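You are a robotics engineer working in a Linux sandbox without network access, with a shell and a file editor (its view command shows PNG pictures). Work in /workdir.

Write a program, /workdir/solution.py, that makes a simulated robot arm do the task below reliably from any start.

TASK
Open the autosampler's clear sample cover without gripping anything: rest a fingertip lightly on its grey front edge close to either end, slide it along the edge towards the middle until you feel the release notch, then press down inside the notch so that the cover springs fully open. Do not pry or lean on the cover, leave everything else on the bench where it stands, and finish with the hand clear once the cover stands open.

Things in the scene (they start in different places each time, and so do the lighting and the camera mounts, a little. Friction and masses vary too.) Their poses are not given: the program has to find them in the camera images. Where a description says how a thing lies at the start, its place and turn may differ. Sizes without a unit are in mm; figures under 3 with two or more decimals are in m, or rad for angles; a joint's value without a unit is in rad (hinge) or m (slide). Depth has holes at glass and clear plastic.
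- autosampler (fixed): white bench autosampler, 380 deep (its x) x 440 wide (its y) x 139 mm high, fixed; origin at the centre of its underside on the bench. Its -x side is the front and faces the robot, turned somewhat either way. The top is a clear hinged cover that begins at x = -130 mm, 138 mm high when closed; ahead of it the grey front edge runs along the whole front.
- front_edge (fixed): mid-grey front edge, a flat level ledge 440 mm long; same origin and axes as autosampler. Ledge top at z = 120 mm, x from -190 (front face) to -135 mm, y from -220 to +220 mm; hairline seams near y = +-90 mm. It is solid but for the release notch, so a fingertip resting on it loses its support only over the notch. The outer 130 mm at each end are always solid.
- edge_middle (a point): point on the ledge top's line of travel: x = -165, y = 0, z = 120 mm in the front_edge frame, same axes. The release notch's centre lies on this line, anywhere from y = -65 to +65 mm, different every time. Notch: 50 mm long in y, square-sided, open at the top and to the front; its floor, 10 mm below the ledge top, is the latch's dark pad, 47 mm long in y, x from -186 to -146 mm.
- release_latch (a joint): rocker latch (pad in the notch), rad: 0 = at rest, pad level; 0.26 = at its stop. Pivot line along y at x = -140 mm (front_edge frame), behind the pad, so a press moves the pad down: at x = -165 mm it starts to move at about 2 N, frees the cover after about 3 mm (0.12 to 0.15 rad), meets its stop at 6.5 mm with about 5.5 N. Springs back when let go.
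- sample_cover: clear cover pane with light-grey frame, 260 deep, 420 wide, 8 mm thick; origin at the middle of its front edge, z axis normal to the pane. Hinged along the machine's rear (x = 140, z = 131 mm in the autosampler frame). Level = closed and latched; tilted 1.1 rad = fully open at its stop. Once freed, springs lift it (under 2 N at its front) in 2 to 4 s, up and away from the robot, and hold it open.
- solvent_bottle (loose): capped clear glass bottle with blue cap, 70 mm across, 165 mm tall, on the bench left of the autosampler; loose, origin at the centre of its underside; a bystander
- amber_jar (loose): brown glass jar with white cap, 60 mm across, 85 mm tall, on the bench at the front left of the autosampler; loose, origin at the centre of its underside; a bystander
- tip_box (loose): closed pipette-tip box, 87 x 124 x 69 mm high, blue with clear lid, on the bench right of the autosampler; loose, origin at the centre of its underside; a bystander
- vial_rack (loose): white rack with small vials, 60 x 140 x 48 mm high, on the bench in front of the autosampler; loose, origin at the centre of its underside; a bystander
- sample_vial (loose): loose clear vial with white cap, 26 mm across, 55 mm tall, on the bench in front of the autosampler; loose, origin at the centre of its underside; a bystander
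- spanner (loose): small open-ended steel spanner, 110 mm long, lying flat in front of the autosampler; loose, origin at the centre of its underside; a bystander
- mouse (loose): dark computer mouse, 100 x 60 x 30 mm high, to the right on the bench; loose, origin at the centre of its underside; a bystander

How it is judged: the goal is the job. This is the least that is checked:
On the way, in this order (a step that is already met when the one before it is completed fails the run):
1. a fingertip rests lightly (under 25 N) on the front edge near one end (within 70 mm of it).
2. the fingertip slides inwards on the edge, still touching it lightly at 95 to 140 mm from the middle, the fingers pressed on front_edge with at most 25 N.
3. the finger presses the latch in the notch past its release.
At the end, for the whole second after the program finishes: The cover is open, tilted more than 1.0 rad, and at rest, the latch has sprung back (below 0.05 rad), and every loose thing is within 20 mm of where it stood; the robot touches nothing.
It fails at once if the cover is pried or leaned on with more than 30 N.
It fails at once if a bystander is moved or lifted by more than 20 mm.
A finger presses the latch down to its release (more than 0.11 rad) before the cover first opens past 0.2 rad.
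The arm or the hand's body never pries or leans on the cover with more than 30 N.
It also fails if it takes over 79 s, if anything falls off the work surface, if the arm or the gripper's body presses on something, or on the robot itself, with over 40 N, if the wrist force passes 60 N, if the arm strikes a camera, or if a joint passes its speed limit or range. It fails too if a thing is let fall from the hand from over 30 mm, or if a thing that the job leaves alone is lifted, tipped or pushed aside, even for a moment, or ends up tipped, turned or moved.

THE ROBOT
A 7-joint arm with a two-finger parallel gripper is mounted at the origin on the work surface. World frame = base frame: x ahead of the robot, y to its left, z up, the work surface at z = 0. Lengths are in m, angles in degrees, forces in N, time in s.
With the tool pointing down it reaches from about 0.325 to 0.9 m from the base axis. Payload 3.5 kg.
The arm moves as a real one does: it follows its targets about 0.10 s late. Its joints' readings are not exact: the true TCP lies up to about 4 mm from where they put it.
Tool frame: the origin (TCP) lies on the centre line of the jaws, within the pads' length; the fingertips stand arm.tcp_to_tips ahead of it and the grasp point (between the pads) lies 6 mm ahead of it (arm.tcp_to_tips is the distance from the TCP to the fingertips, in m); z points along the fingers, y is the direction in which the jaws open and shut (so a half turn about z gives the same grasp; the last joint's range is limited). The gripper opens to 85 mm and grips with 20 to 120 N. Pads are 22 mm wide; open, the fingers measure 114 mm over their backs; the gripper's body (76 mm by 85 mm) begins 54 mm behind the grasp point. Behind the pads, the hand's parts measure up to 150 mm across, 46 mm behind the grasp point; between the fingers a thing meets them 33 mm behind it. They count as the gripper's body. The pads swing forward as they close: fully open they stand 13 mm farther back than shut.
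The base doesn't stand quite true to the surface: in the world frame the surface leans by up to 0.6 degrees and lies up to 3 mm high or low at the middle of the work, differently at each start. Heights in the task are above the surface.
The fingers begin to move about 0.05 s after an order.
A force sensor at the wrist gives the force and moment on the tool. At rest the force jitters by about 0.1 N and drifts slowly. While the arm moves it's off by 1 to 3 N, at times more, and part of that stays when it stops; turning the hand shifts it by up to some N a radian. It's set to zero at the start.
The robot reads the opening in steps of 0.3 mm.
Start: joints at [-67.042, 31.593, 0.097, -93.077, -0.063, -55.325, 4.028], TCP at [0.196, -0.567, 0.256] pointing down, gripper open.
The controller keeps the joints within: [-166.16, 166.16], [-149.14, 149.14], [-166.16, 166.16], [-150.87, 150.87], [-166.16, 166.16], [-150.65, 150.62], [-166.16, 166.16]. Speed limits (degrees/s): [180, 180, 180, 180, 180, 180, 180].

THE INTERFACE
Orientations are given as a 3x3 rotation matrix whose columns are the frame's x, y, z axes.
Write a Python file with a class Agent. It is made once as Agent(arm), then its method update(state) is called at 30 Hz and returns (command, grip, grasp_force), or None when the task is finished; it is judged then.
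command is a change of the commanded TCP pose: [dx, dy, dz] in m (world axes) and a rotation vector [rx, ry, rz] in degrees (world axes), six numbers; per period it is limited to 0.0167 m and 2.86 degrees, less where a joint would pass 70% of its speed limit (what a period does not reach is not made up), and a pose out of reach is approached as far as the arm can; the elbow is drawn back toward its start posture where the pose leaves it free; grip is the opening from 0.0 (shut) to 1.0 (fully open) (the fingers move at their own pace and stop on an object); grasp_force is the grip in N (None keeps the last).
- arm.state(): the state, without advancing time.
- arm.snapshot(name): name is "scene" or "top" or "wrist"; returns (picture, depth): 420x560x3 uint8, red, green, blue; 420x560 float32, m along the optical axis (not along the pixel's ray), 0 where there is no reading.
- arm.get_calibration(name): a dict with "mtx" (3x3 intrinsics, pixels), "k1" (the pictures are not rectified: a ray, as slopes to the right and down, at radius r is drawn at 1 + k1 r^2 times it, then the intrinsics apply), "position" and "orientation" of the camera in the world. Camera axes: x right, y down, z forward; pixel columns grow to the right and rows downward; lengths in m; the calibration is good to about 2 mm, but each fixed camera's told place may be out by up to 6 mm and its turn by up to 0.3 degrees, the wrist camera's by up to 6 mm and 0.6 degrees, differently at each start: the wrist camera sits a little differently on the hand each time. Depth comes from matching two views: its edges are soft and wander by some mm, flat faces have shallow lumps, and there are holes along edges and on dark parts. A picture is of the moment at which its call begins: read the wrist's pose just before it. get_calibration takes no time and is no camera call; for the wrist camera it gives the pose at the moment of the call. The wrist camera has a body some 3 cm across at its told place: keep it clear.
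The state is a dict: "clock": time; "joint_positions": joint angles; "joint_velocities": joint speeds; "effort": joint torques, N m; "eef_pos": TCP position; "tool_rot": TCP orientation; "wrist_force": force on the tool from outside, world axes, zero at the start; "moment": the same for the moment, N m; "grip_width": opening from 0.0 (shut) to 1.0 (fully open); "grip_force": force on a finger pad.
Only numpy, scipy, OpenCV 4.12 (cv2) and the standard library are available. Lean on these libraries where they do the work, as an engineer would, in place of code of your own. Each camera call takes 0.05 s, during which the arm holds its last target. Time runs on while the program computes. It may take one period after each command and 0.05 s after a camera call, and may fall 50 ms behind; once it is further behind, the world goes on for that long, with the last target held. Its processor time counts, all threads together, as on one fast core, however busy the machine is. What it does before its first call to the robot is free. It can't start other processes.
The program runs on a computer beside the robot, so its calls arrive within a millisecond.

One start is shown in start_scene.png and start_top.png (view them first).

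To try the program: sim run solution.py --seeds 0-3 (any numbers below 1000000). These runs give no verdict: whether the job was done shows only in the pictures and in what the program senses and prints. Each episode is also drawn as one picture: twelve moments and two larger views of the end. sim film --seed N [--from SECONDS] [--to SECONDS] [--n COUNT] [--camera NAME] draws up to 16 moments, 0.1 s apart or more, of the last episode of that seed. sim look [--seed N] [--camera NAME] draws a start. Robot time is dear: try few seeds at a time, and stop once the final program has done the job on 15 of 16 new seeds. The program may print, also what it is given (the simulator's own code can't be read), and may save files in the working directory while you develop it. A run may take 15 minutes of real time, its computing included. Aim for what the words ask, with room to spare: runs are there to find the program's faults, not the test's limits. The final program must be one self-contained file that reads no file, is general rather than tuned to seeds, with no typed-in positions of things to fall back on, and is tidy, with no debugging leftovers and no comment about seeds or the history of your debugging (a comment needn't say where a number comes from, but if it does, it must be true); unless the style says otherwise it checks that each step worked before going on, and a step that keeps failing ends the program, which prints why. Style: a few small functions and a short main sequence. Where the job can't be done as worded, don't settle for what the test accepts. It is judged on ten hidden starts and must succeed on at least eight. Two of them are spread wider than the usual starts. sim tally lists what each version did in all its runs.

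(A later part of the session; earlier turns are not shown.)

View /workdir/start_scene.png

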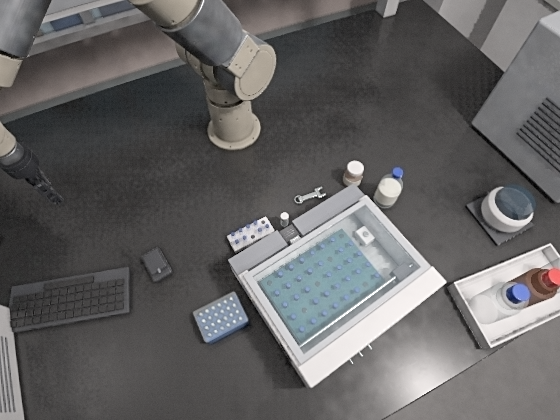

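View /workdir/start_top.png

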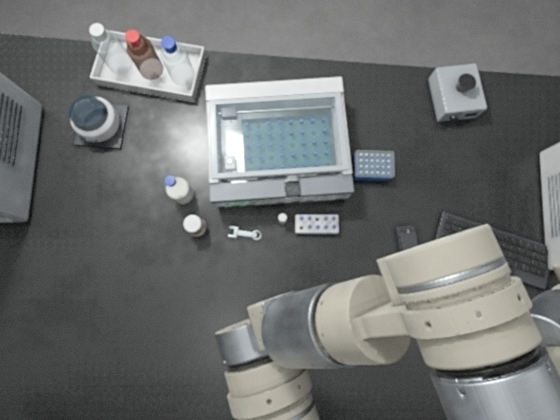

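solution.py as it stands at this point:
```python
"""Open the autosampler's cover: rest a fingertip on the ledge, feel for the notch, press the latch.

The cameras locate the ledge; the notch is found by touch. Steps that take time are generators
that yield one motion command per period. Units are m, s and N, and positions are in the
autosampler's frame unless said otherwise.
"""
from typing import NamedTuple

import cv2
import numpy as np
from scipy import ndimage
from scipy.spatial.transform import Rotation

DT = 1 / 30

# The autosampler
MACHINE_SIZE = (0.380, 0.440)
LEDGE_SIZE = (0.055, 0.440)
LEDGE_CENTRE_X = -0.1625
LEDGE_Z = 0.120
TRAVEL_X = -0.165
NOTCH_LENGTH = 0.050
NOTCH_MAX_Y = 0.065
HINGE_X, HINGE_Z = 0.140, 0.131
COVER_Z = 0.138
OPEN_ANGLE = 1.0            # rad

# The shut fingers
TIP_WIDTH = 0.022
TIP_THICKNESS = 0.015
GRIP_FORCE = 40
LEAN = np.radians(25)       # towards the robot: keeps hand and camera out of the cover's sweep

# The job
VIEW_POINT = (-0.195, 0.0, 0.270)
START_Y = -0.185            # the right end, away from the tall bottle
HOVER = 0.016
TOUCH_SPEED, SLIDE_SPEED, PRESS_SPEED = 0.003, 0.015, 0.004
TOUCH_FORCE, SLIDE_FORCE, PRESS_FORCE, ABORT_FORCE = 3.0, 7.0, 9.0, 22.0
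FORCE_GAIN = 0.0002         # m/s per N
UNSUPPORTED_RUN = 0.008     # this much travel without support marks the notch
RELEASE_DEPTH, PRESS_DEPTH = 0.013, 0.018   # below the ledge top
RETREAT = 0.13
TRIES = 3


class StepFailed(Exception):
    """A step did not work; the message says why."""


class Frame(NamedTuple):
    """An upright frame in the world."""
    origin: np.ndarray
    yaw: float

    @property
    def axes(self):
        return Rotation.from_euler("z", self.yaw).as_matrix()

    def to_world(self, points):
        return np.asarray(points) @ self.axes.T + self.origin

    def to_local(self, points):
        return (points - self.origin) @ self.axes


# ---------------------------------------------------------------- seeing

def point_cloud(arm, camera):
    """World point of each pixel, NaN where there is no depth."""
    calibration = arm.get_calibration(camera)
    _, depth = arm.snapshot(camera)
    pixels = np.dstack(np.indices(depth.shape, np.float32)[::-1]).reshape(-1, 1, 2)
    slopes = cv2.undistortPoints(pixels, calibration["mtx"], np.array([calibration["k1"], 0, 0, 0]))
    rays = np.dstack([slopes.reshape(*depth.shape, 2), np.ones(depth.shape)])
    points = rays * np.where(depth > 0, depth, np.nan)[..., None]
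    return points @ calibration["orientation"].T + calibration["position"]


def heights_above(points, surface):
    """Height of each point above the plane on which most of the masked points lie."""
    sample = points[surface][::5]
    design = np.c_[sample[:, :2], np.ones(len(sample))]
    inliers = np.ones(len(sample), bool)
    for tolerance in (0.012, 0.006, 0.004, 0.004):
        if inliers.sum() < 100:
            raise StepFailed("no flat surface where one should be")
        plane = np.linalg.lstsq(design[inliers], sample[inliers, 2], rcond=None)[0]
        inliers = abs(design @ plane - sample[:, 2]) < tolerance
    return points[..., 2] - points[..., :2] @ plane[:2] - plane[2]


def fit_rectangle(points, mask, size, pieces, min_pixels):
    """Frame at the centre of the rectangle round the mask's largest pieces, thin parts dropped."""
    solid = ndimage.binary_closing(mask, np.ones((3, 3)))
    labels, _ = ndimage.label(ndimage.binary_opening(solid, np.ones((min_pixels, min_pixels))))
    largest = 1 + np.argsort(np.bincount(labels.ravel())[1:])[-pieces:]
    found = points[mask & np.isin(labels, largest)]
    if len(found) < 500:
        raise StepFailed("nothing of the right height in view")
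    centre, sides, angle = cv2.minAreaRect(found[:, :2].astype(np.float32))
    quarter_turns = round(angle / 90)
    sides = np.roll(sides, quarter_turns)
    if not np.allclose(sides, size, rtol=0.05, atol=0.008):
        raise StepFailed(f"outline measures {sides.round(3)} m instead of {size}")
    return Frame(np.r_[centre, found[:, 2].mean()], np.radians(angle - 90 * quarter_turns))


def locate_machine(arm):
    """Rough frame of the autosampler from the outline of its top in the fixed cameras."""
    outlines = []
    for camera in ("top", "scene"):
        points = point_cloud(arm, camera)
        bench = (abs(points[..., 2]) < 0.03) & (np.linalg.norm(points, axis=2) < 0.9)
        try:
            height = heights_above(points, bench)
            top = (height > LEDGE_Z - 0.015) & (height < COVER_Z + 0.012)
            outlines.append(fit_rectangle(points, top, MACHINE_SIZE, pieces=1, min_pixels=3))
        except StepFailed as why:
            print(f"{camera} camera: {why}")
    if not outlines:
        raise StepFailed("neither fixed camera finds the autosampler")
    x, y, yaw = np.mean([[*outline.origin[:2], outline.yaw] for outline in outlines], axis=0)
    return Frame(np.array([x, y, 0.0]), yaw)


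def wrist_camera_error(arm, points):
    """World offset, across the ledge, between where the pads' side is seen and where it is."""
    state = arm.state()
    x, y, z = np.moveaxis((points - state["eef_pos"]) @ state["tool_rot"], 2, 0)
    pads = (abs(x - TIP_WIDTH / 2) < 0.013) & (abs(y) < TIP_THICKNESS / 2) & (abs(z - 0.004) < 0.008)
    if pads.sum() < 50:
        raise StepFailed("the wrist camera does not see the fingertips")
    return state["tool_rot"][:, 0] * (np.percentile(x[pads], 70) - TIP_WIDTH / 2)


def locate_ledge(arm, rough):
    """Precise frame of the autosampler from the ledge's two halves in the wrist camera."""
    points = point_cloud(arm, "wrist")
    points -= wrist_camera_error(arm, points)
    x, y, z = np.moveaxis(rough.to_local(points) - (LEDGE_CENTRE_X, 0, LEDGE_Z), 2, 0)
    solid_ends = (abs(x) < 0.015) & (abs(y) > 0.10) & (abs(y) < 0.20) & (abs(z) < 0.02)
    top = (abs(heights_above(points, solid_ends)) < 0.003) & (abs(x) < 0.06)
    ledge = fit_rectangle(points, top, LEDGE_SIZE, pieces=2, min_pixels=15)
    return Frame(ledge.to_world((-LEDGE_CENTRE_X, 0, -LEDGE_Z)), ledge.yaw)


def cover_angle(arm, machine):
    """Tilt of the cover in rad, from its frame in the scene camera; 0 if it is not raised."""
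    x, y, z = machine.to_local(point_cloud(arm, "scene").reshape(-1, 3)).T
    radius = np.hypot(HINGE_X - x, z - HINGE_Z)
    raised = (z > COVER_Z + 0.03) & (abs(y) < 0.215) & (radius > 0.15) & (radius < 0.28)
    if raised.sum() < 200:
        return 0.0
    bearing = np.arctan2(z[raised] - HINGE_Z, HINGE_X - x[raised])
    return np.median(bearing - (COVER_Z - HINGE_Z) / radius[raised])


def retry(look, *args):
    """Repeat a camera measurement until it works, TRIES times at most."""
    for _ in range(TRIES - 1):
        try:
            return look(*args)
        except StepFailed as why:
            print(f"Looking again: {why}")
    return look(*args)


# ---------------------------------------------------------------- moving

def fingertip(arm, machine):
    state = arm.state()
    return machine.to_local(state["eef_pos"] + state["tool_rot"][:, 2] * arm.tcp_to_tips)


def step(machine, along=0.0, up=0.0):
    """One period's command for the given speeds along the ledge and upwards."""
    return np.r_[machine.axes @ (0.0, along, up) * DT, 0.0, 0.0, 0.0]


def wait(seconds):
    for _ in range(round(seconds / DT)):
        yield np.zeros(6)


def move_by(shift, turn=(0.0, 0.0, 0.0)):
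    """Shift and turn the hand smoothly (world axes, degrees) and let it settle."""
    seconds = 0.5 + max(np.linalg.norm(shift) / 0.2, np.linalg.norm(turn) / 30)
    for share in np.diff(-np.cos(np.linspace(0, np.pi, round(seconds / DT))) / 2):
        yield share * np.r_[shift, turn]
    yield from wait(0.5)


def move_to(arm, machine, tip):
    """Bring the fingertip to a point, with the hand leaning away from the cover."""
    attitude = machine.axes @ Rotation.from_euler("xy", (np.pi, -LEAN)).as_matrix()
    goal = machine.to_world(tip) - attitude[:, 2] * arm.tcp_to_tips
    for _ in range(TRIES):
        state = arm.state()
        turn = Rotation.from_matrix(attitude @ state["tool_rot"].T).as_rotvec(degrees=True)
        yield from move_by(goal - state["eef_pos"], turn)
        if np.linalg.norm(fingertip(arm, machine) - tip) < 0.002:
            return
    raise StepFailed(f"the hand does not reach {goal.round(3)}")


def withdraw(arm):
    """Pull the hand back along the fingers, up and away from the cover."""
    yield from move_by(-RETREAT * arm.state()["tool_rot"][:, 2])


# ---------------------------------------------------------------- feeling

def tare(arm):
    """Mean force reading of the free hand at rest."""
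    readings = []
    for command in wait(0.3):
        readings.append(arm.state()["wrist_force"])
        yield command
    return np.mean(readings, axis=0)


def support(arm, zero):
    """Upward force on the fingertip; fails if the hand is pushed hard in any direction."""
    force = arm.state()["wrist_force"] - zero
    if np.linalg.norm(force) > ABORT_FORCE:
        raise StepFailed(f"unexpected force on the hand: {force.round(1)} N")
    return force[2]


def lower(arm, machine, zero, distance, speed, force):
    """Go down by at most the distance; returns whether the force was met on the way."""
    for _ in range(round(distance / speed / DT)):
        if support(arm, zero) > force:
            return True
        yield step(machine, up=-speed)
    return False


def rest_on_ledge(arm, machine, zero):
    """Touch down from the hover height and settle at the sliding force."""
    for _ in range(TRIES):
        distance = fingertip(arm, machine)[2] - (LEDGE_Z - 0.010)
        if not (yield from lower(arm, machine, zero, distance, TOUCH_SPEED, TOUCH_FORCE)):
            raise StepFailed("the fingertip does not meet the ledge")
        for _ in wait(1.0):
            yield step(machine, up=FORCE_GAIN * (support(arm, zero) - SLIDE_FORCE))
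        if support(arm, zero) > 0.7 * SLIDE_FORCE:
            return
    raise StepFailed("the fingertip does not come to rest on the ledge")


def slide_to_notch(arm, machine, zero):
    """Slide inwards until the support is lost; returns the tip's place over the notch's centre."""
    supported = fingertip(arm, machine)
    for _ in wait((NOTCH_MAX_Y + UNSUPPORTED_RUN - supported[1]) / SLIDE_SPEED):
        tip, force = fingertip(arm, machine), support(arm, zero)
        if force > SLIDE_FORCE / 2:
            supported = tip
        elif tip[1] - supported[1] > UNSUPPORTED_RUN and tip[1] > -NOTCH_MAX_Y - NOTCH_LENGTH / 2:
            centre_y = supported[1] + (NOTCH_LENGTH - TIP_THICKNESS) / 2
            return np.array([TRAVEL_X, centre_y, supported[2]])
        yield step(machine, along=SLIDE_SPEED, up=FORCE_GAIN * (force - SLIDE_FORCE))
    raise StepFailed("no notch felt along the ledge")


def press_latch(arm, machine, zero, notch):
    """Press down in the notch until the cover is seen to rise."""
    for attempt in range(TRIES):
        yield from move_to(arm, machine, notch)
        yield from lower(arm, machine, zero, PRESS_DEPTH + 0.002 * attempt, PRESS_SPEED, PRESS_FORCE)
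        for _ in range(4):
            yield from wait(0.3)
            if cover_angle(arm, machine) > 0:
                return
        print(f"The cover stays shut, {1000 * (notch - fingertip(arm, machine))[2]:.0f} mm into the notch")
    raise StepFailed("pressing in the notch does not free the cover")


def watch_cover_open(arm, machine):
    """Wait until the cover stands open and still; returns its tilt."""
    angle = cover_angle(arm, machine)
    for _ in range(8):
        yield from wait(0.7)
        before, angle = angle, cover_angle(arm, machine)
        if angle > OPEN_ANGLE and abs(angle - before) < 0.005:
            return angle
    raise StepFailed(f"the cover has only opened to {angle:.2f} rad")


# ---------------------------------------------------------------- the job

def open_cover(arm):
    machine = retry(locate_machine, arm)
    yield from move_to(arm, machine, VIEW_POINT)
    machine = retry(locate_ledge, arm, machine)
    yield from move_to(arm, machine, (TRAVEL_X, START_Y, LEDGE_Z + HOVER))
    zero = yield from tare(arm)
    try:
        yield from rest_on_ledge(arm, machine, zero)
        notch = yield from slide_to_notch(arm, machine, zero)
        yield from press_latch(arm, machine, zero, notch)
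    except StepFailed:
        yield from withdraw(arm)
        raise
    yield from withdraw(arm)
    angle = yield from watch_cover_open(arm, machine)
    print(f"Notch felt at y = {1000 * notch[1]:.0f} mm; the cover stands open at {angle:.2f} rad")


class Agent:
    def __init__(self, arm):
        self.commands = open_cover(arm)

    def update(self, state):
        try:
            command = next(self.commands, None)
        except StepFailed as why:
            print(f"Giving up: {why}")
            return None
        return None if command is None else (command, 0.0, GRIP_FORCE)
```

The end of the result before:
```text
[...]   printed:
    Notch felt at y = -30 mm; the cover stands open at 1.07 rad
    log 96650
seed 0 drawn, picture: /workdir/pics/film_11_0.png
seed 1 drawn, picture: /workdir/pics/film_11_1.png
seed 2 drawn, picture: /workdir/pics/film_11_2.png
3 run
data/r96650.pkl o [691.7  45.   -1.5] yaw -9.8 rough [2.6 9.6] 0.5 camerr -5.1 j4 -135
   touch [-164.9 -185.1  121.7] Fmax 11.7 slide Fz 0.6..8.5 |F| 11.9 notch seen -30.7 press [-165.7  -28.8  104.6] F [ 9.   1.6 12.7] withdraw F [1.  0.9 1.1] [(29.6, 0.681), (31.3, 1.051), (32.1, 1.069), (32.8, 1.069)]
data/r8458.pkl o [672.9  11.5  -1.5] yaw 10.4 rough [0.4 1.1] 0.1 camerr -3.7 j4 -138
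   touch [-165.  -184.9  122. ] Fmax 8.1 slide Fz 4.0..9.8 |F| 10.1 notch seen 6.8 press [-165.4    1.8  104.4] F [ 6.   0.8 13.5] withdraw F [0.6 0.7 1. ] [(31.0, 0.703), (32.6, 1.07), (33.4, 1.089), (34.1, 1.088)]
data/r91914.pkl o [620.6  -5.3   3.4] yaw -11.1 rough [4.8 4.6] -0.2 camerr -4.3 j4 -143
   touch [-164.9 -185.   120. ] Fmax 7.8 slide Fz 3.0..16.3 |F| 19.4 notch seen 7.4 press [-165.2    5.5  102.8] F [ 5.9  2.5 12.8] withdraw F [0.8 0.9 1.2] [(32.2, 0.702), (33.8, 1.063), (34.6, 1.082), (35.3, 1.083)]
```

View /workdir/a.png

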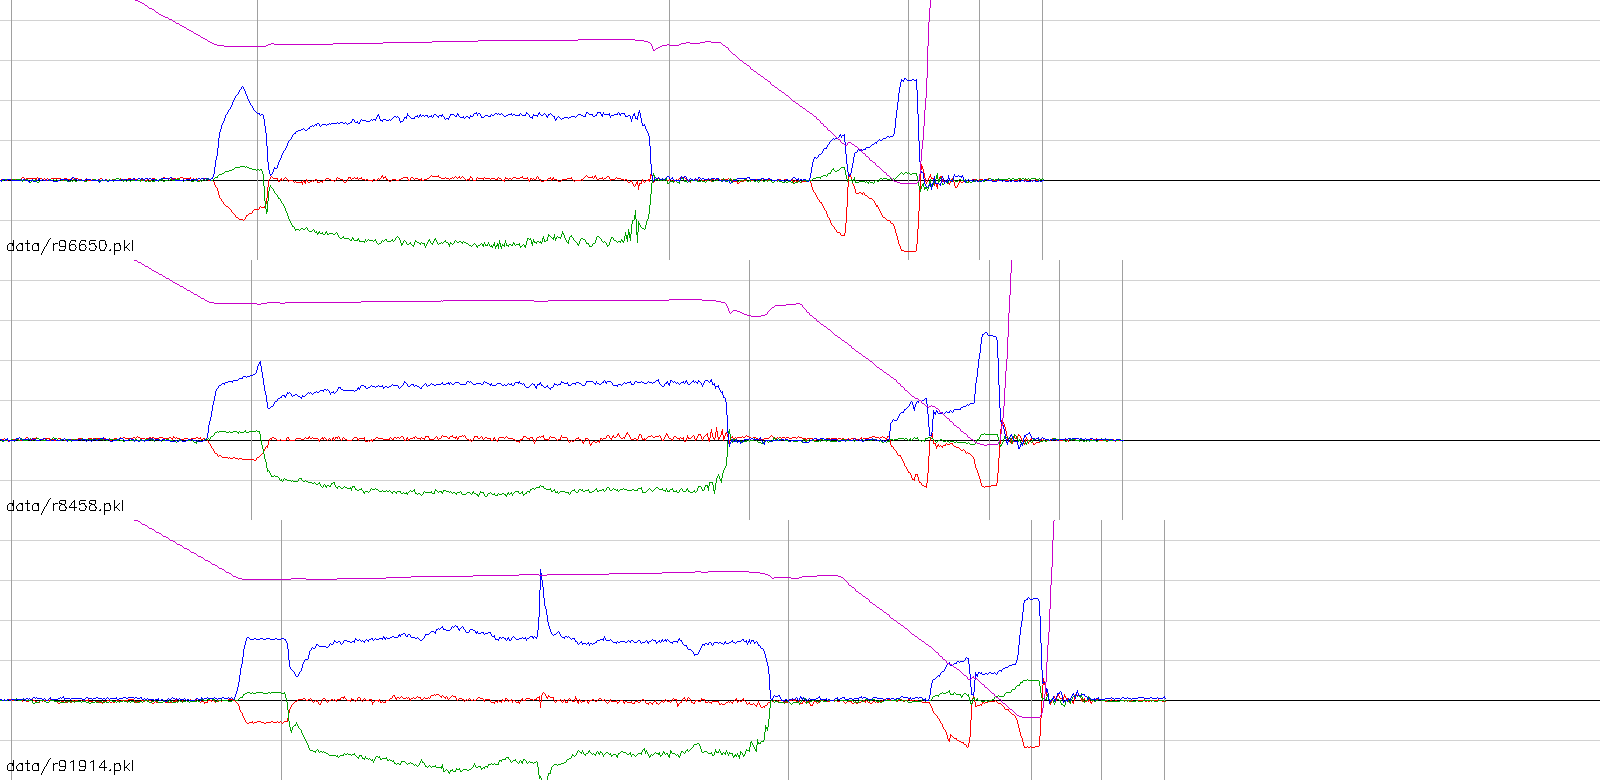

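```bash
cd /workdir; cat > det.py <<'E'
import pickle,sys
from solution import *
np.set_printoptions(suppress=True,linewidth=200,precision=2)
d=pickle.load(open(f'data/r{sys.argv[1]}.pkl','rb')); m=Frame(*d['m'])
L=[l for l in d['log'] if l[0] and l[0][0] in('slide_to_notch','rest_on_ledge')]
F=np.array([l[1]['wrist_force']@m.axes for l in L])
i=np.linalg.norm(F,axis=1).argmax() if sys.argv[2]=='max' else [l[0][0] for l in L].index('slide_to_notch')
for l in L[i-int(sys.argv[3]):i+14]: print('%.2f'%l[1]['clock'],m.to_local(l[1]['eef_pos']+l[1]['tool_rot'][:,2]*.025)*1e3,l[1]['wrist_force']@m.axes,l[1]['joint_positions'],l[1]['grip_width'],round(l[1]['grip_force']))
E
python3 det.py 91914 max 14; echo; python3 det.py 96650 start 34; sim film --seed 0 --from 29.5 --to 33.5 --n 12 --camera wrist
```

View /workdir/pics/film_11_0.png

```text
19.97 [-166.29 -103.33  120.63] [ 0.04 -7.94  7.37] [  19.31   38.44  -29.53 -143.03  -30.91   26.46   41.83] -0.0 4
20.00 [-166.29 -102.82  120.63] [-0.2  -7.44  7.29] [  19.41   38.44  -29.53 -143.02  -30.85   26.43   41.87] -0.0 4
20.03 [-166.29 -102.32  120.64] [-0.18 -7.5   7.35] [  19.51   38.44  -29.53 -143.01  -30.79   26.39   41.9 ] -0.0 4
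20.07 [-166.3  -101.85  120.64] [ 0.06 -7.64  6.96] [  19.61   38.44  -29.53 -143.    -30.72   26.35   41.94] -0.0 4
20.10 [-166.3  -101.37  120.64] [ 0.05 -7.88  7.23] [  19.71   38.44  -29.52 -142.98  -30.66   26.31   41.98] -0.0 4
20.13 [-166.31 -100.87  120.65] [ 0.07 -7.63  7.41] [  19.81   38.45  -29.52 -142.97  -30.6    26.28   42.01] -0.0 4
20.17 [-166.31 -100.35  120.65] [-0.09 -7.76  7.44] [  19.91   38.45  -29.52 -142.96  -30.53   26.24   42.05] -0.0 4
20.20 [-166.32  -99.87  120.65] [-0.05 -7.8   7.46] [  20.     38.45  -29.52 -142.95  -30.47   26.2    42.09] -0.0 4
20.23 [-166.32  -99.38  120.65] [-0.28 -7.85  7.18] [  20.1    38.45  -29.52 -142.94  -30.41   26.17   42.12] -0.0 4
20.27 [-166.32  -98.87  120.66] [-0.09 -7.77  7.46] [  20.2    38.45  -29.51 -142.93  -30.35   26.13   42.16] -0.0 4
20.30 [-166.33  -98.39  120.66] [-0.08 -7.66  7.3 ] [  20.3    38.45  -29.51 -142.92  -30.29   26.09   42.2 ] -0.0 4
20.33 [-166.34  -97.91  120.66] [ 0.13 -7.8   7.51] [  20.4    38.45  -29.51 -142.91  -30.22   26.05   42.22] -0.0 4
20.37 [-166.35  -97.75  120.6 ] [ 0.32 -9.76 10.72] [  20.46   38.44  -29.45 -142.88  -30.03   25.94   42.14] -0.0 5
20.40 [-166.32  -97.79  120.52] [-1.08 -9.55 15.84] [  20.43   38.36  -29.27 -142.86  -29.66   25.76   41.87] -0.0 8
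20.43 [-166.34  -97.75  120.52] [  0.27 -11.65  14.98] [  20.36   38.2   -28.98 -142.84  -29.14   25.48   41.49] -0.0 8
20.47 [-166.37  -97.52  120.56] [  0.83 -12.3   13.3 ] [  20.25   37.99  -28.6  -142.81  -28.57   25.15   41.05] -0.0 7
20.50 [-166.41  -96.98  120.58] [  0.61 -12.38  11.54] [  20.11   37.74  -28.18 -142.8   -28.     24.82   40.59] -0.0 6
20.53 [-166.45  -96.04  120.6 ] [  0.33 -11.27  10.72] [  19.98   37.49  -27.72 -142.79  -27.43   24.5    40.09] -0.0 6
20.57 [-166.48  -95.    120.63] [ 0.   -9.84  9.65] [  19.85   37.23  -27.27 -142.78  -26.87   24.2    39.59] -0.0 5
20.60 [-166.49  -94.11  120.65] [ 0.45 -9.15  8.99] [  19.71   36.98  -26.82 -142.77  -26.29   23.89   39.08] -0.0 5
20.63 [-166.51  -93.39  120.66] [ 0.22 -9.12  8.27] [  19.57   36.75  -26.39 -142.75  -25.7    23.59   38.57] -0.0 4
20.67 [-166.53  -92.71  120.67] [ 0.17 -8.39  7.82] [  19.44   36.53  -25.97 -142.74  -25.1    23.3    38.06] 0.0 4
20.70 [-166.53  -92.05  120.67] [ 0.12 -8.13  7.66] [  19.31   36.32  -25.57 -142.71  -24.51   23.02   37.55] 0.0 4
20.73 [-166.54  -91.47  120.68] [-0.38 -8.01  7.7 ] [  19.18   36.12  -25.17 -142.69  -23.92   22.75   37.05] 0.0 4
20.77 [-166.54  -90.94  120.68] [-0.52 -8.06  7.8 ] [  19.05   35.92  -24.8  -142.67  -23.33   22.48   36.55] 0.0 4
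20.80 [-166.55  -90.41  120.68] [-0.24 -8.16  8.  ] [  18.93   35.74  -24.43 -142.64  -22.75   22.22   36.06] 0.0 4
20.83 [-166.56  -89.88  120.68] [-0.24 -8.06  8.09] [  18.82   35.56  -24.07 -142.61  -22.17   21.97   35.57] 0.0 4
20.87 [-166.57  -89.35  120.68] [-0.05 -7.96  7.7 ] [  18.71   35.38  -23.72 -142.59  -21.6    21.72   35.09] 0.0 4

12.94 [-165.01 -185.    122.14] [ 0.02 -0.03  0.28] [  -7.26   29.05    0.26 -133.29    9.86    7.43   -7.32] 0.0 0
12.97 [-165.   -185.    122.04] [-0.02  0.    0.26] [  -7.28   29.06    0.28 -133.29    9.91    7.44   -7.38] 0.0 0
13.01 [-164.98 -185.01  121.97] [-0.24  0.22  1.  ] [  -7.29   29.07    0.29 -133.29    9.96    7.45   -7.43] 0.0 1
13.04 [-164.96 -185.01  121.91] [-0.73  0.35  2.27] [  -7.31   29.07    0.31 -133.29   10.      7.46   -7.48] 0.0 1
13.07 [-164.95 -185.01  121.87] [-1.06  0.35  3.41] [  -7.32   29.07    0.32 -133.29   10.05    7.47   -7.53] 0.0 2
13.11 [-164.94 -185.02  121.83] [-1.51  0.59  4.65] [  -7.33   29.08    0.34 -133.29   10.1     7.48   -7.58] -0.0 2
13.14 [-164.93 -185.03  121.79] [-2.09  0.79  5.87] [  -7.35   29.08    0.35 -133.29   10.14    7.49   -7.62] -0.0 3
13.18 [-164.93 -185.03  121.77] [-2.41  0.8   6.67] [  -7.36   29.08    0.37 -133.29   10.19    7.5    -7.67] -0.0 3
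13.21 [-164.92 -185.03  121.75] [-2.65  0.9   7.1 ] [  -7.37   29.08    0.38 -133.29   10.23    7.5    -7.72] -0.0 4
13.24 [-164.92 -185.03  121.74] [-3.    0.97  7.44] [  -7.38   29.08    0.39 -133.28   10.28    7.5    -7.76] -0.0 4
13.28 [-164.91 -185.04  121.73] [-3.09  1.17  8.01] [  -7.39   29.08    0.4  -133.28   10.32    7.5    -7.81] -0.0 4
13.31 [-164.91 -185.04  121.73] [-3.33  1.16  8.24] [  -7.39   29.07    0.41 -133.28   10.36    7.5    -7.85] -0.0 4
13.34 [-164.9  -185.04  121.72] [-3.42  1.14  8.61] [  -7.4    29.07    0.42 -133.27   10.41    7.5    -7.9 ] -0.0 4
13.38 [-164.9  -185.04  121.71] [-3.57  1.3   8.9 ] [  -7.41   29.07    0.43 -133.27   10.45    7.49   -7.94] -0.0 4
13.41 [-164.9  -185.04  121.7 ] [-3.8   1.33  9.19] [  -7.42   29.07    0.44 -133.27   10.49    7.49   -7.98] -0.0 5
13.44 [-164.9  -185.05  121.7 ] [-3.98  1.37  9.58] [  -7.42   29.07    0.45 -133.26   10.53    7.49   -8.02] -0.0 5
13.47 [-164.89 -185.05  121.69] [-4.08  1.45  9.82] [  -7.43   29.07    0.45 -133.26   10.57    7.49   -8.06] -0.0 5
13.51 [-164.89 -185.06  121.68] [-4.38  1.61 10.34] [  -7.44   29.07    0.46 -133.26   10.61    7.49   -8.11] -0.0 5
13.54 [-164.89 -185.05  121.67] [-4.68  1.61 10.62] [  -7.45   29.07    0.47 -133.25   10.65    7.49   -8.15] -0.0 5
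13.57 [-164.88 -185.06  121.67] [-4.76  1.64 10.83] [  -7.45   29.07    0.48 -133.25   10.69    7.49   -8.19] -0.0 5
13.61 [-164.88 -185.06  121.66] [-4.89  1.69 11.09] [  -7.46   29.07    0.48 -133.25   10.73    7.49   -8.23] -0.0 6
13.64 [-164.88 -185.06  121.65] [-4.85  1.77 11.39] [  -7.46   29.07    0.49 -133.24   10.76    7.48   -8.26] -0.0 6
13.68 [-164.89 -185.06  121.65] [-4.91  1.79 11.74] [  -7.47   29.06    0.5  -133.24   10.8     7.47   -8.3 ] -0.0 6
13.71 [-164.88 -185.06  121.65] [-4.99  1.78 11.6 ] [  -7.48   29.06    0.5  -133.23   10.84    7.46   -8.34] -0.0 6
13.74 [-164.88 -185.06  121.66] [-4.74  1.69 11.06] [  -7.48   29.06    0.51 -133.22   10.87    7.45   -8.38] -0.0 5
13.78 [-164.89 -185.06  121.67] [-4.42  1.77 10.74] [  -7.49   29.05    0.52 -133.22   10.91    7.44   -8.42] -0.0 5
13.81 [-164.89 -185.06  121.68] [-4.43  1.64 10.38] [  -7.49   29.05    0.52 -133.21   10.94    7.43   -8.45] -0.0 5
13.84 [-164.89 -185.06  121.69] [-4.16  1.55  9.85] [  -7.5    29.05    0.53 -133.21   10.98    7.42   -8.49] -0.0 5
13.88 [-164.9  -185.06  121.69] [-4.09  1.49  9.53] [  -7.51   29.04    0.54 -133.2    11.01    7.41   -8.53] -0.0 5
13.91 [-164.9  -185.06  121.7 ] [-3.96  1.45  9.24] [  -7.51   29.04    0.54 -133.2    11.05    7.4    -8.56] -0.0 5
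13.94 [-164.9  -185.06  121.7 ] [-3.76  1.44  8.98] [  -7.52   29.04    0.55 -133.19   11.08    7.39   -8.6 ] -0.0 4
13.97 [-164.9  -185.06  121.71] [-3.7   1.36  8.77] [  -7.53   29.03    0.56 -133.19   11.11    7.38   -8.63] -0.0 4
14.01 [-164.9  -185.06  121.72] [-3.69  1.29  8.56] [  -7.53   29.03    0.56 -133.18   11.14    7.37   -8.67] -0.0 4
14.04 [-164.9  -185.06  121.72] [-3.58  1.39  8.44] [  -7.54   29.03    0.57 -133.18   11.18    7.36   -8.7 ] -0.0 4
14.07 [-164.9  -185.06  121.72] [-3.5   1.29  8.42] [  -7.54   29.03    0.58 -133.17   11.21    7.36   -8.73] -0.0 4
14.11 [-164.91 -185.06  121.72] [-3.31  1.41  8.18] [  -7.55   29.02    0.58 -133.17   11.24    7.35   -8.77] -0.0 4
14.14 [-164.9  -185.06  121.73] [-3.34  1.38  8.22] [  -7.55   29.02    0.58 -133.16   11.28    7.34   -8.79] -0.0 4
14.18 [-164.9  -185.04  121.73] [-3.4   0.69  8.13] [  -7.54   29.02    0.58 -133.15   11.34    7.33   -8.82] -0.0 4
14.21 [-164.9  -184.94  121.74] [-3.44 -2.02  7.29] [  -7.5    29.03    0.56 -133.14   11.42    7.33   -8.85] -0.0 4
14.24 [-164.91 -184.83  121.79] [-2.86 -4.11  5.56] [  -7.44   29.03    0.52 -133.13   11.5     7.34   -8.87] -0.0 3
14.28 [-164.84 -184.63  121.86] [-1.59 -3.73  3.25] [  -7.36   29.04    0.47 -133.11   11.58    7.34   -8.88] -0.0 2
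14.31 [-164.57 -183.9   121.95] [-0.04 -1.47  1.55] [  -7.25   29.04    0.45 -133.07   11.65    7.34   -8.88] -0.0 1
14.34 [-164.36 -182.89  121.99] [ 0.25 -0.56  0.63] [  -7.12   29.05    0.43 -133.04   11.72    7.32   -8.89] -0.0 1
14.38 [-164.27 -182.05  122.01] [ 0.44 -0.82  0.79] [  -6.99   29.06    0.4  -133.01   11.8     7.29   -8.89] -0.0 0
14.41 [-164.26 -181.45  122.01] [ 0.29 -1.06  1.18] [  -6.87   29.07    0.35 -132.99   11.88    7.28   -8.9 ] -0.0 1
14.44 [-164.27 -180.99  122.  ] [ 0.24 -1.35  1.62] [  -6.75   29.09    0.29 -132.97   11.96    7.28   -8.91] -0.0 1
14.47 [-164.3  -180.57  121.99] [ 0.22 -1.57  1.5 ] [  -6.62   29.1     0.23 -132.95   12.04    7.27   -8.91] -0.0 1
14.51 [-164.34 -180.13  121.98] [ 0.24 -1.85  1.65] [  -6.5    29.12    0.16 -132.93   12.12    7.27   -8.92] -0.0 1
picture: /workdir/pics/part_0_0.png
```

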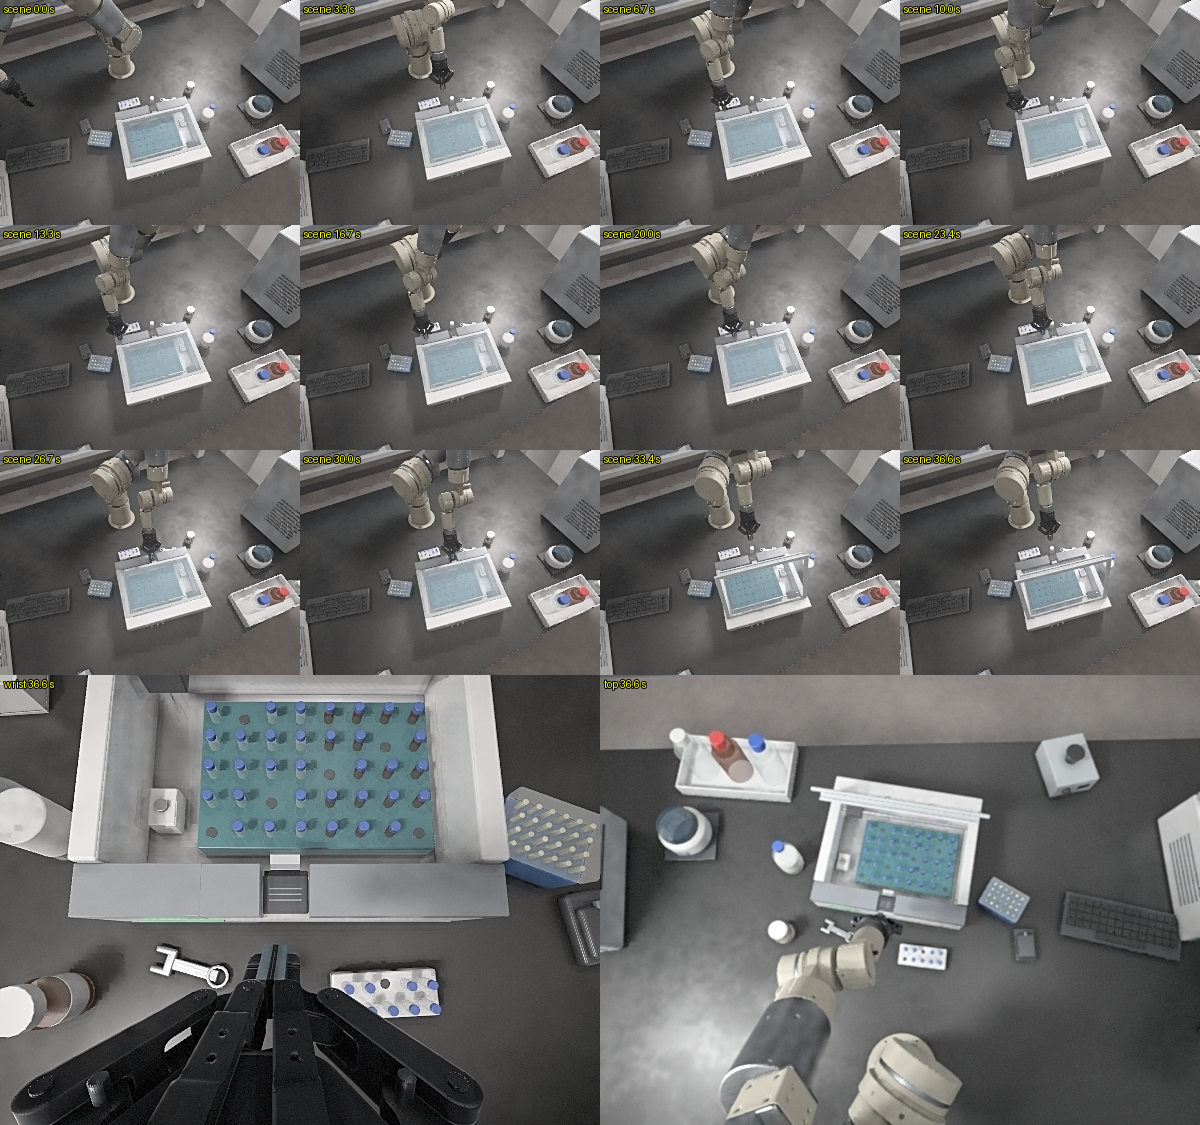

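```bash
cd /workdir; python3 - <<'E'
s=open('solution.py').read()
def rep(a,b):
    global s
    assert s.count(a)==1,a
    s=s.replace(a,b)
rep("TRAVEL_X = -0.165\n","")
rep(s[s.index("LEAN = np"):s.index("RETREAT =")],'''SLIDE_LEAN = 8              # degrees towards the robot: one edge of the tips touches
PRESS_LEAN = 22             # keeps the hand and its camera out of the cover's sweep

# The job
TRAVEL_X = -0.175           # of the tips' touching edge; their centre is then over the pad's
START_Y = -0.185            # the right end, away from the tall bottle
VIEW_HEIGHT, HOVER_HEIGHT = 0.150, 0.012    # above the ledge
LOWER_SPEED, SLIDE_SPEED = 0.003, 0.012
TOUCH_FORCE, SLIDE_FORCE, PRESS_FORCE, ABORT_FORCE = 2.5, 6.5, 8.0, 24.0
FORCE_GAIN = 0.0002         # m/s per N
UNSUPPORTED_RUN = 0.013     # this much travel without support marks the notch
PRESS_DEPTH = 0.021         # at most, below the ledge top
''')
rep('''def fingertip(arm, machine):
    state = arm.state()
    return machine.to_local(state["eef_pos"] + state["tool_rot"][:, 2] * arm.tcp_to_tips)
''','''def tip_offset(arm):
    """The fingertips' lower edge, the one that touches, in the tool frame."""
    return np.array([-TIP_WIDTH / 2, 0.0, arm.tcp_to_tips])


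def fingertip(arm, machine):
    state = arm.state()
    return machine.to_local(state["eef_pos"] + state["tool_rot"] @ tip_offset(arm))
''')
rep("def move_to(arm, machine, tip):","def move_to(arm, machine, tip, lean):")
rep('(np.pi, -LEAN))','(180, -lean), degrees=True)')
rep("attitude[:, 2] * arm.tcp_to_tips","attitude @ tip_offset(arm)")
rep("- tip) < 0.002","- tip) < 0.003")
rep("distance, speed, force)","distance, force)")
rep("distance / speed / DT","distance / LOWER_SPEED / DT")
rep("up=-speed","up=-LOWER_SPEED")
rep("(LEDGE_Z - 0.010)","(LEDGE_Z - HOVER_HEIGHT)")
rep("distance, TOUCH_SPEED, TOUCH_FORCE","distance, TOUCH_FORCE")
rep(s[s.index("    for _ in wait((NOTCH_MAX_Y"):s.index("def watch_cover")],'''    travel = NOTCH_MAX_Y + NOTCH_LENGTH / 2 - supported[1]
    for time in np.arange(0, travel / SLIDE_SPEED, DT):
        tip, force = fingertip(arm, machine), support(arm, zero)
        if force > SLIDE_FORCE / 2:
            supported = tip
        elif tip[1] - supported[1] > UNSUPPORTED_RUN:
            centre_y = supported[1] + (NOTCH_LENGTH - TIP_THICKNESS) / 2
            if abs(centre_y) > NOTCH_MAX_Y + NOTCH_LENGTH / 2:
                raise StepFailed("the fingertip lost the ledge where it is solid")
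            return np.array([TRAVEL_X, centre_y, supported[2]])
        yield step(machine, along=SLIDE_SPEED * min(time, 1.0), up=FORCE_GAIN * (force - SLIDE_FORCE))
    raise StepFailed("no notch felt along the ledge")


def press_latch(arm, machine, zero, notch):
    """Press the latch to its stop, again and a little harder if the cover is not seen to rise."""
    for attempt in range(TRIES):
        yield from move_to(arm, machine, notch, PRESS_LEAN)
        yield from lower(arm, machine, zero, PRESS_DEPTH, PRESS_FORCE + 2 * attempt)
        for _ in range(3):
            yield from wait(0.3)
            if cover_angle(arm, machine) > 0:
                return
    raise StepFailed("pressing in the notch does not free the cover")


''')
rep("(radius < 0.28)","(radius < 0.265)")
rep("VIEW_POINT)","(TRAVEL_X, 0.0, LEDGE_Z + VIEW_HEIGHT), SLIDE_LEAN)")
rep("LEDGE_Z + HOVER))","LEDGE_Z + HOVER_HEIGHT), SLIDE_LEAN)")
open('solution.py','w').write(s)
t=open('tail.py').read()
t=t.replace("_A=Agent","""_lo=lower
def lower(arm,m,z,d,f):
    if f>5: cover_angle(arm,m)
    return (yield from _lo(arm,m,z,d,f))
_A=Agent""")
open('tail.py','w').write(t)
a=open('ana.py').read().replace("l[1]['tool_rot'][:,2]*.025","l[1]['tool_rot']@[-.011,0,.025]").replace("*42","*36")
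open('ana.py','w').write(a)
E
cat solution.py tail.py > dev.py; sim run dev.py --seeds 0-0;sim run dev.py --seeds 3-5; python3 ana.py 4
```

View /workdir/a.png

```text
seed 0: ran (42.08 s, 0.06 s of it while the program computed)
  peaks (forces smoothed over 0.04 s; joint_speed as a share of its limit): {'wrist_N': 13.42, 'joint_speed': 0.21}
  printed:
    Notch felt at y = 5 mm; the cover stands open at 1.09 rad
    log 91914
seed 0 drawn, picture: /workdir/pics/film_12_0.png
1 run
seed 3: ran (44.43 s, 0.11 s of it while the program computed)
  peaks (forces smoothed over 0.04 s; joint_speed as a share of its limit): {'wrist_N': 12.3, 'joint_speed': 0.21}
  printed:
    Notch felt at y = 29 mm; the cover stands open at 1.09 rad
    log 36200
seed 4: ran (42.23 s, 0.12 s of it while the program computed)
  peaks (forces smoothed over 0.04 s; joint_speed as a share of its limit): {'wrist_N': 13.7, 'joint_speed': 0.21}
  printed:
    Notch felt at y = 47 mm; the cover stands open at 1.10 rad
    log 4278
seed 5: ran (34.74 s, 0.06 s of it while the program computed)
  peaks (forces smoothed over 0.04 s; joint_speed as a share of its limit): {'wrist_N': 13.02, 'joint_speed': 0.21}
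  printed:
    Notch felt at y = -57 mm; the cover stands open at 1.12 rad
    log 25824
seed 3 drawn, picture: /workdir/pics/film_15_3.png
seed 4 drawn, picture: /workdir/pics/film_15_4.png
seed 5 drawn, picture: /workdir/pics/film_15_5.png
3 run
data/r91914.pkl o [621.1  -7.    3.7] yaw -11.2 rough [4.  6.2] -0.1 camerr -4.6 j4 -133
   touch [-174.9 -185.1  115.9] Fmax 7.3 slide Fz 4.7..8.3 |F| 11.0 notch seen 6.7 press [-175.7    6.2   98.1] F [ 7.3  1.6 11.6] withdraw F [1.3 0.9 0.9] [(31.9, 0.0), (38.4, 0.791), (40.0, 1.09), (40.8, 1.089)]
data/r25824.pkl o [634.  -80.7  -6.1] yaw -5.4 rough [2.3 4.6] 0.5 camerr 2.5 j4 -137
   touch [-175.  -185.   120.7] Fmax 7.1 slide Fz 3.9..7.8 |F| 11.1 notch seen -59.1 press [-175.8  -55.9  103.1] F [ 6.7  1.9 12. ] withdraw F [1.  1.  1.3] [(24.8, 0.0), (31.0, 0.824), (32.7, 1.119), (33.4, 1.121)]
data/r4278.pkl o [672.6 -79.7  -1.5] yaw -9.7 rough [-0.4  3.1] 0.2 camerr -0.2 j4 -127
   touch [-174.9 -185.   122.4] Fmax 7.1 slide Fz 4.2..7.9 |F| 10.6 notch seen 48.6 press [-175.8   47.9  103. ] F [ 8.   1.3 11.2] withdraw F [1.  1.2 1. ] [(32.0, 0.0), (38.5, 0.801), (40.2, 1.097), (40.9, 1.097)]
data/r36200.pkl o [691.    3.5  -0.1] yaw 1.6 rough [3.9 4.3] 0.4 camerr -0.9 j4 -127
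   touch [-174.8 -185.1  115.2] Fmax 6.9 slide Fz 4.2..8.4 |F| 11.6 notch seen 31.5 press [-175.6   30.2   97.1] F [ 6.5  1.3 10.7] withdraw F [1.4 1.8 1.3] [(34.3, 0.0), (40.7, 0.781), (42.4, 1.087), (43.1, 1.086)]
```

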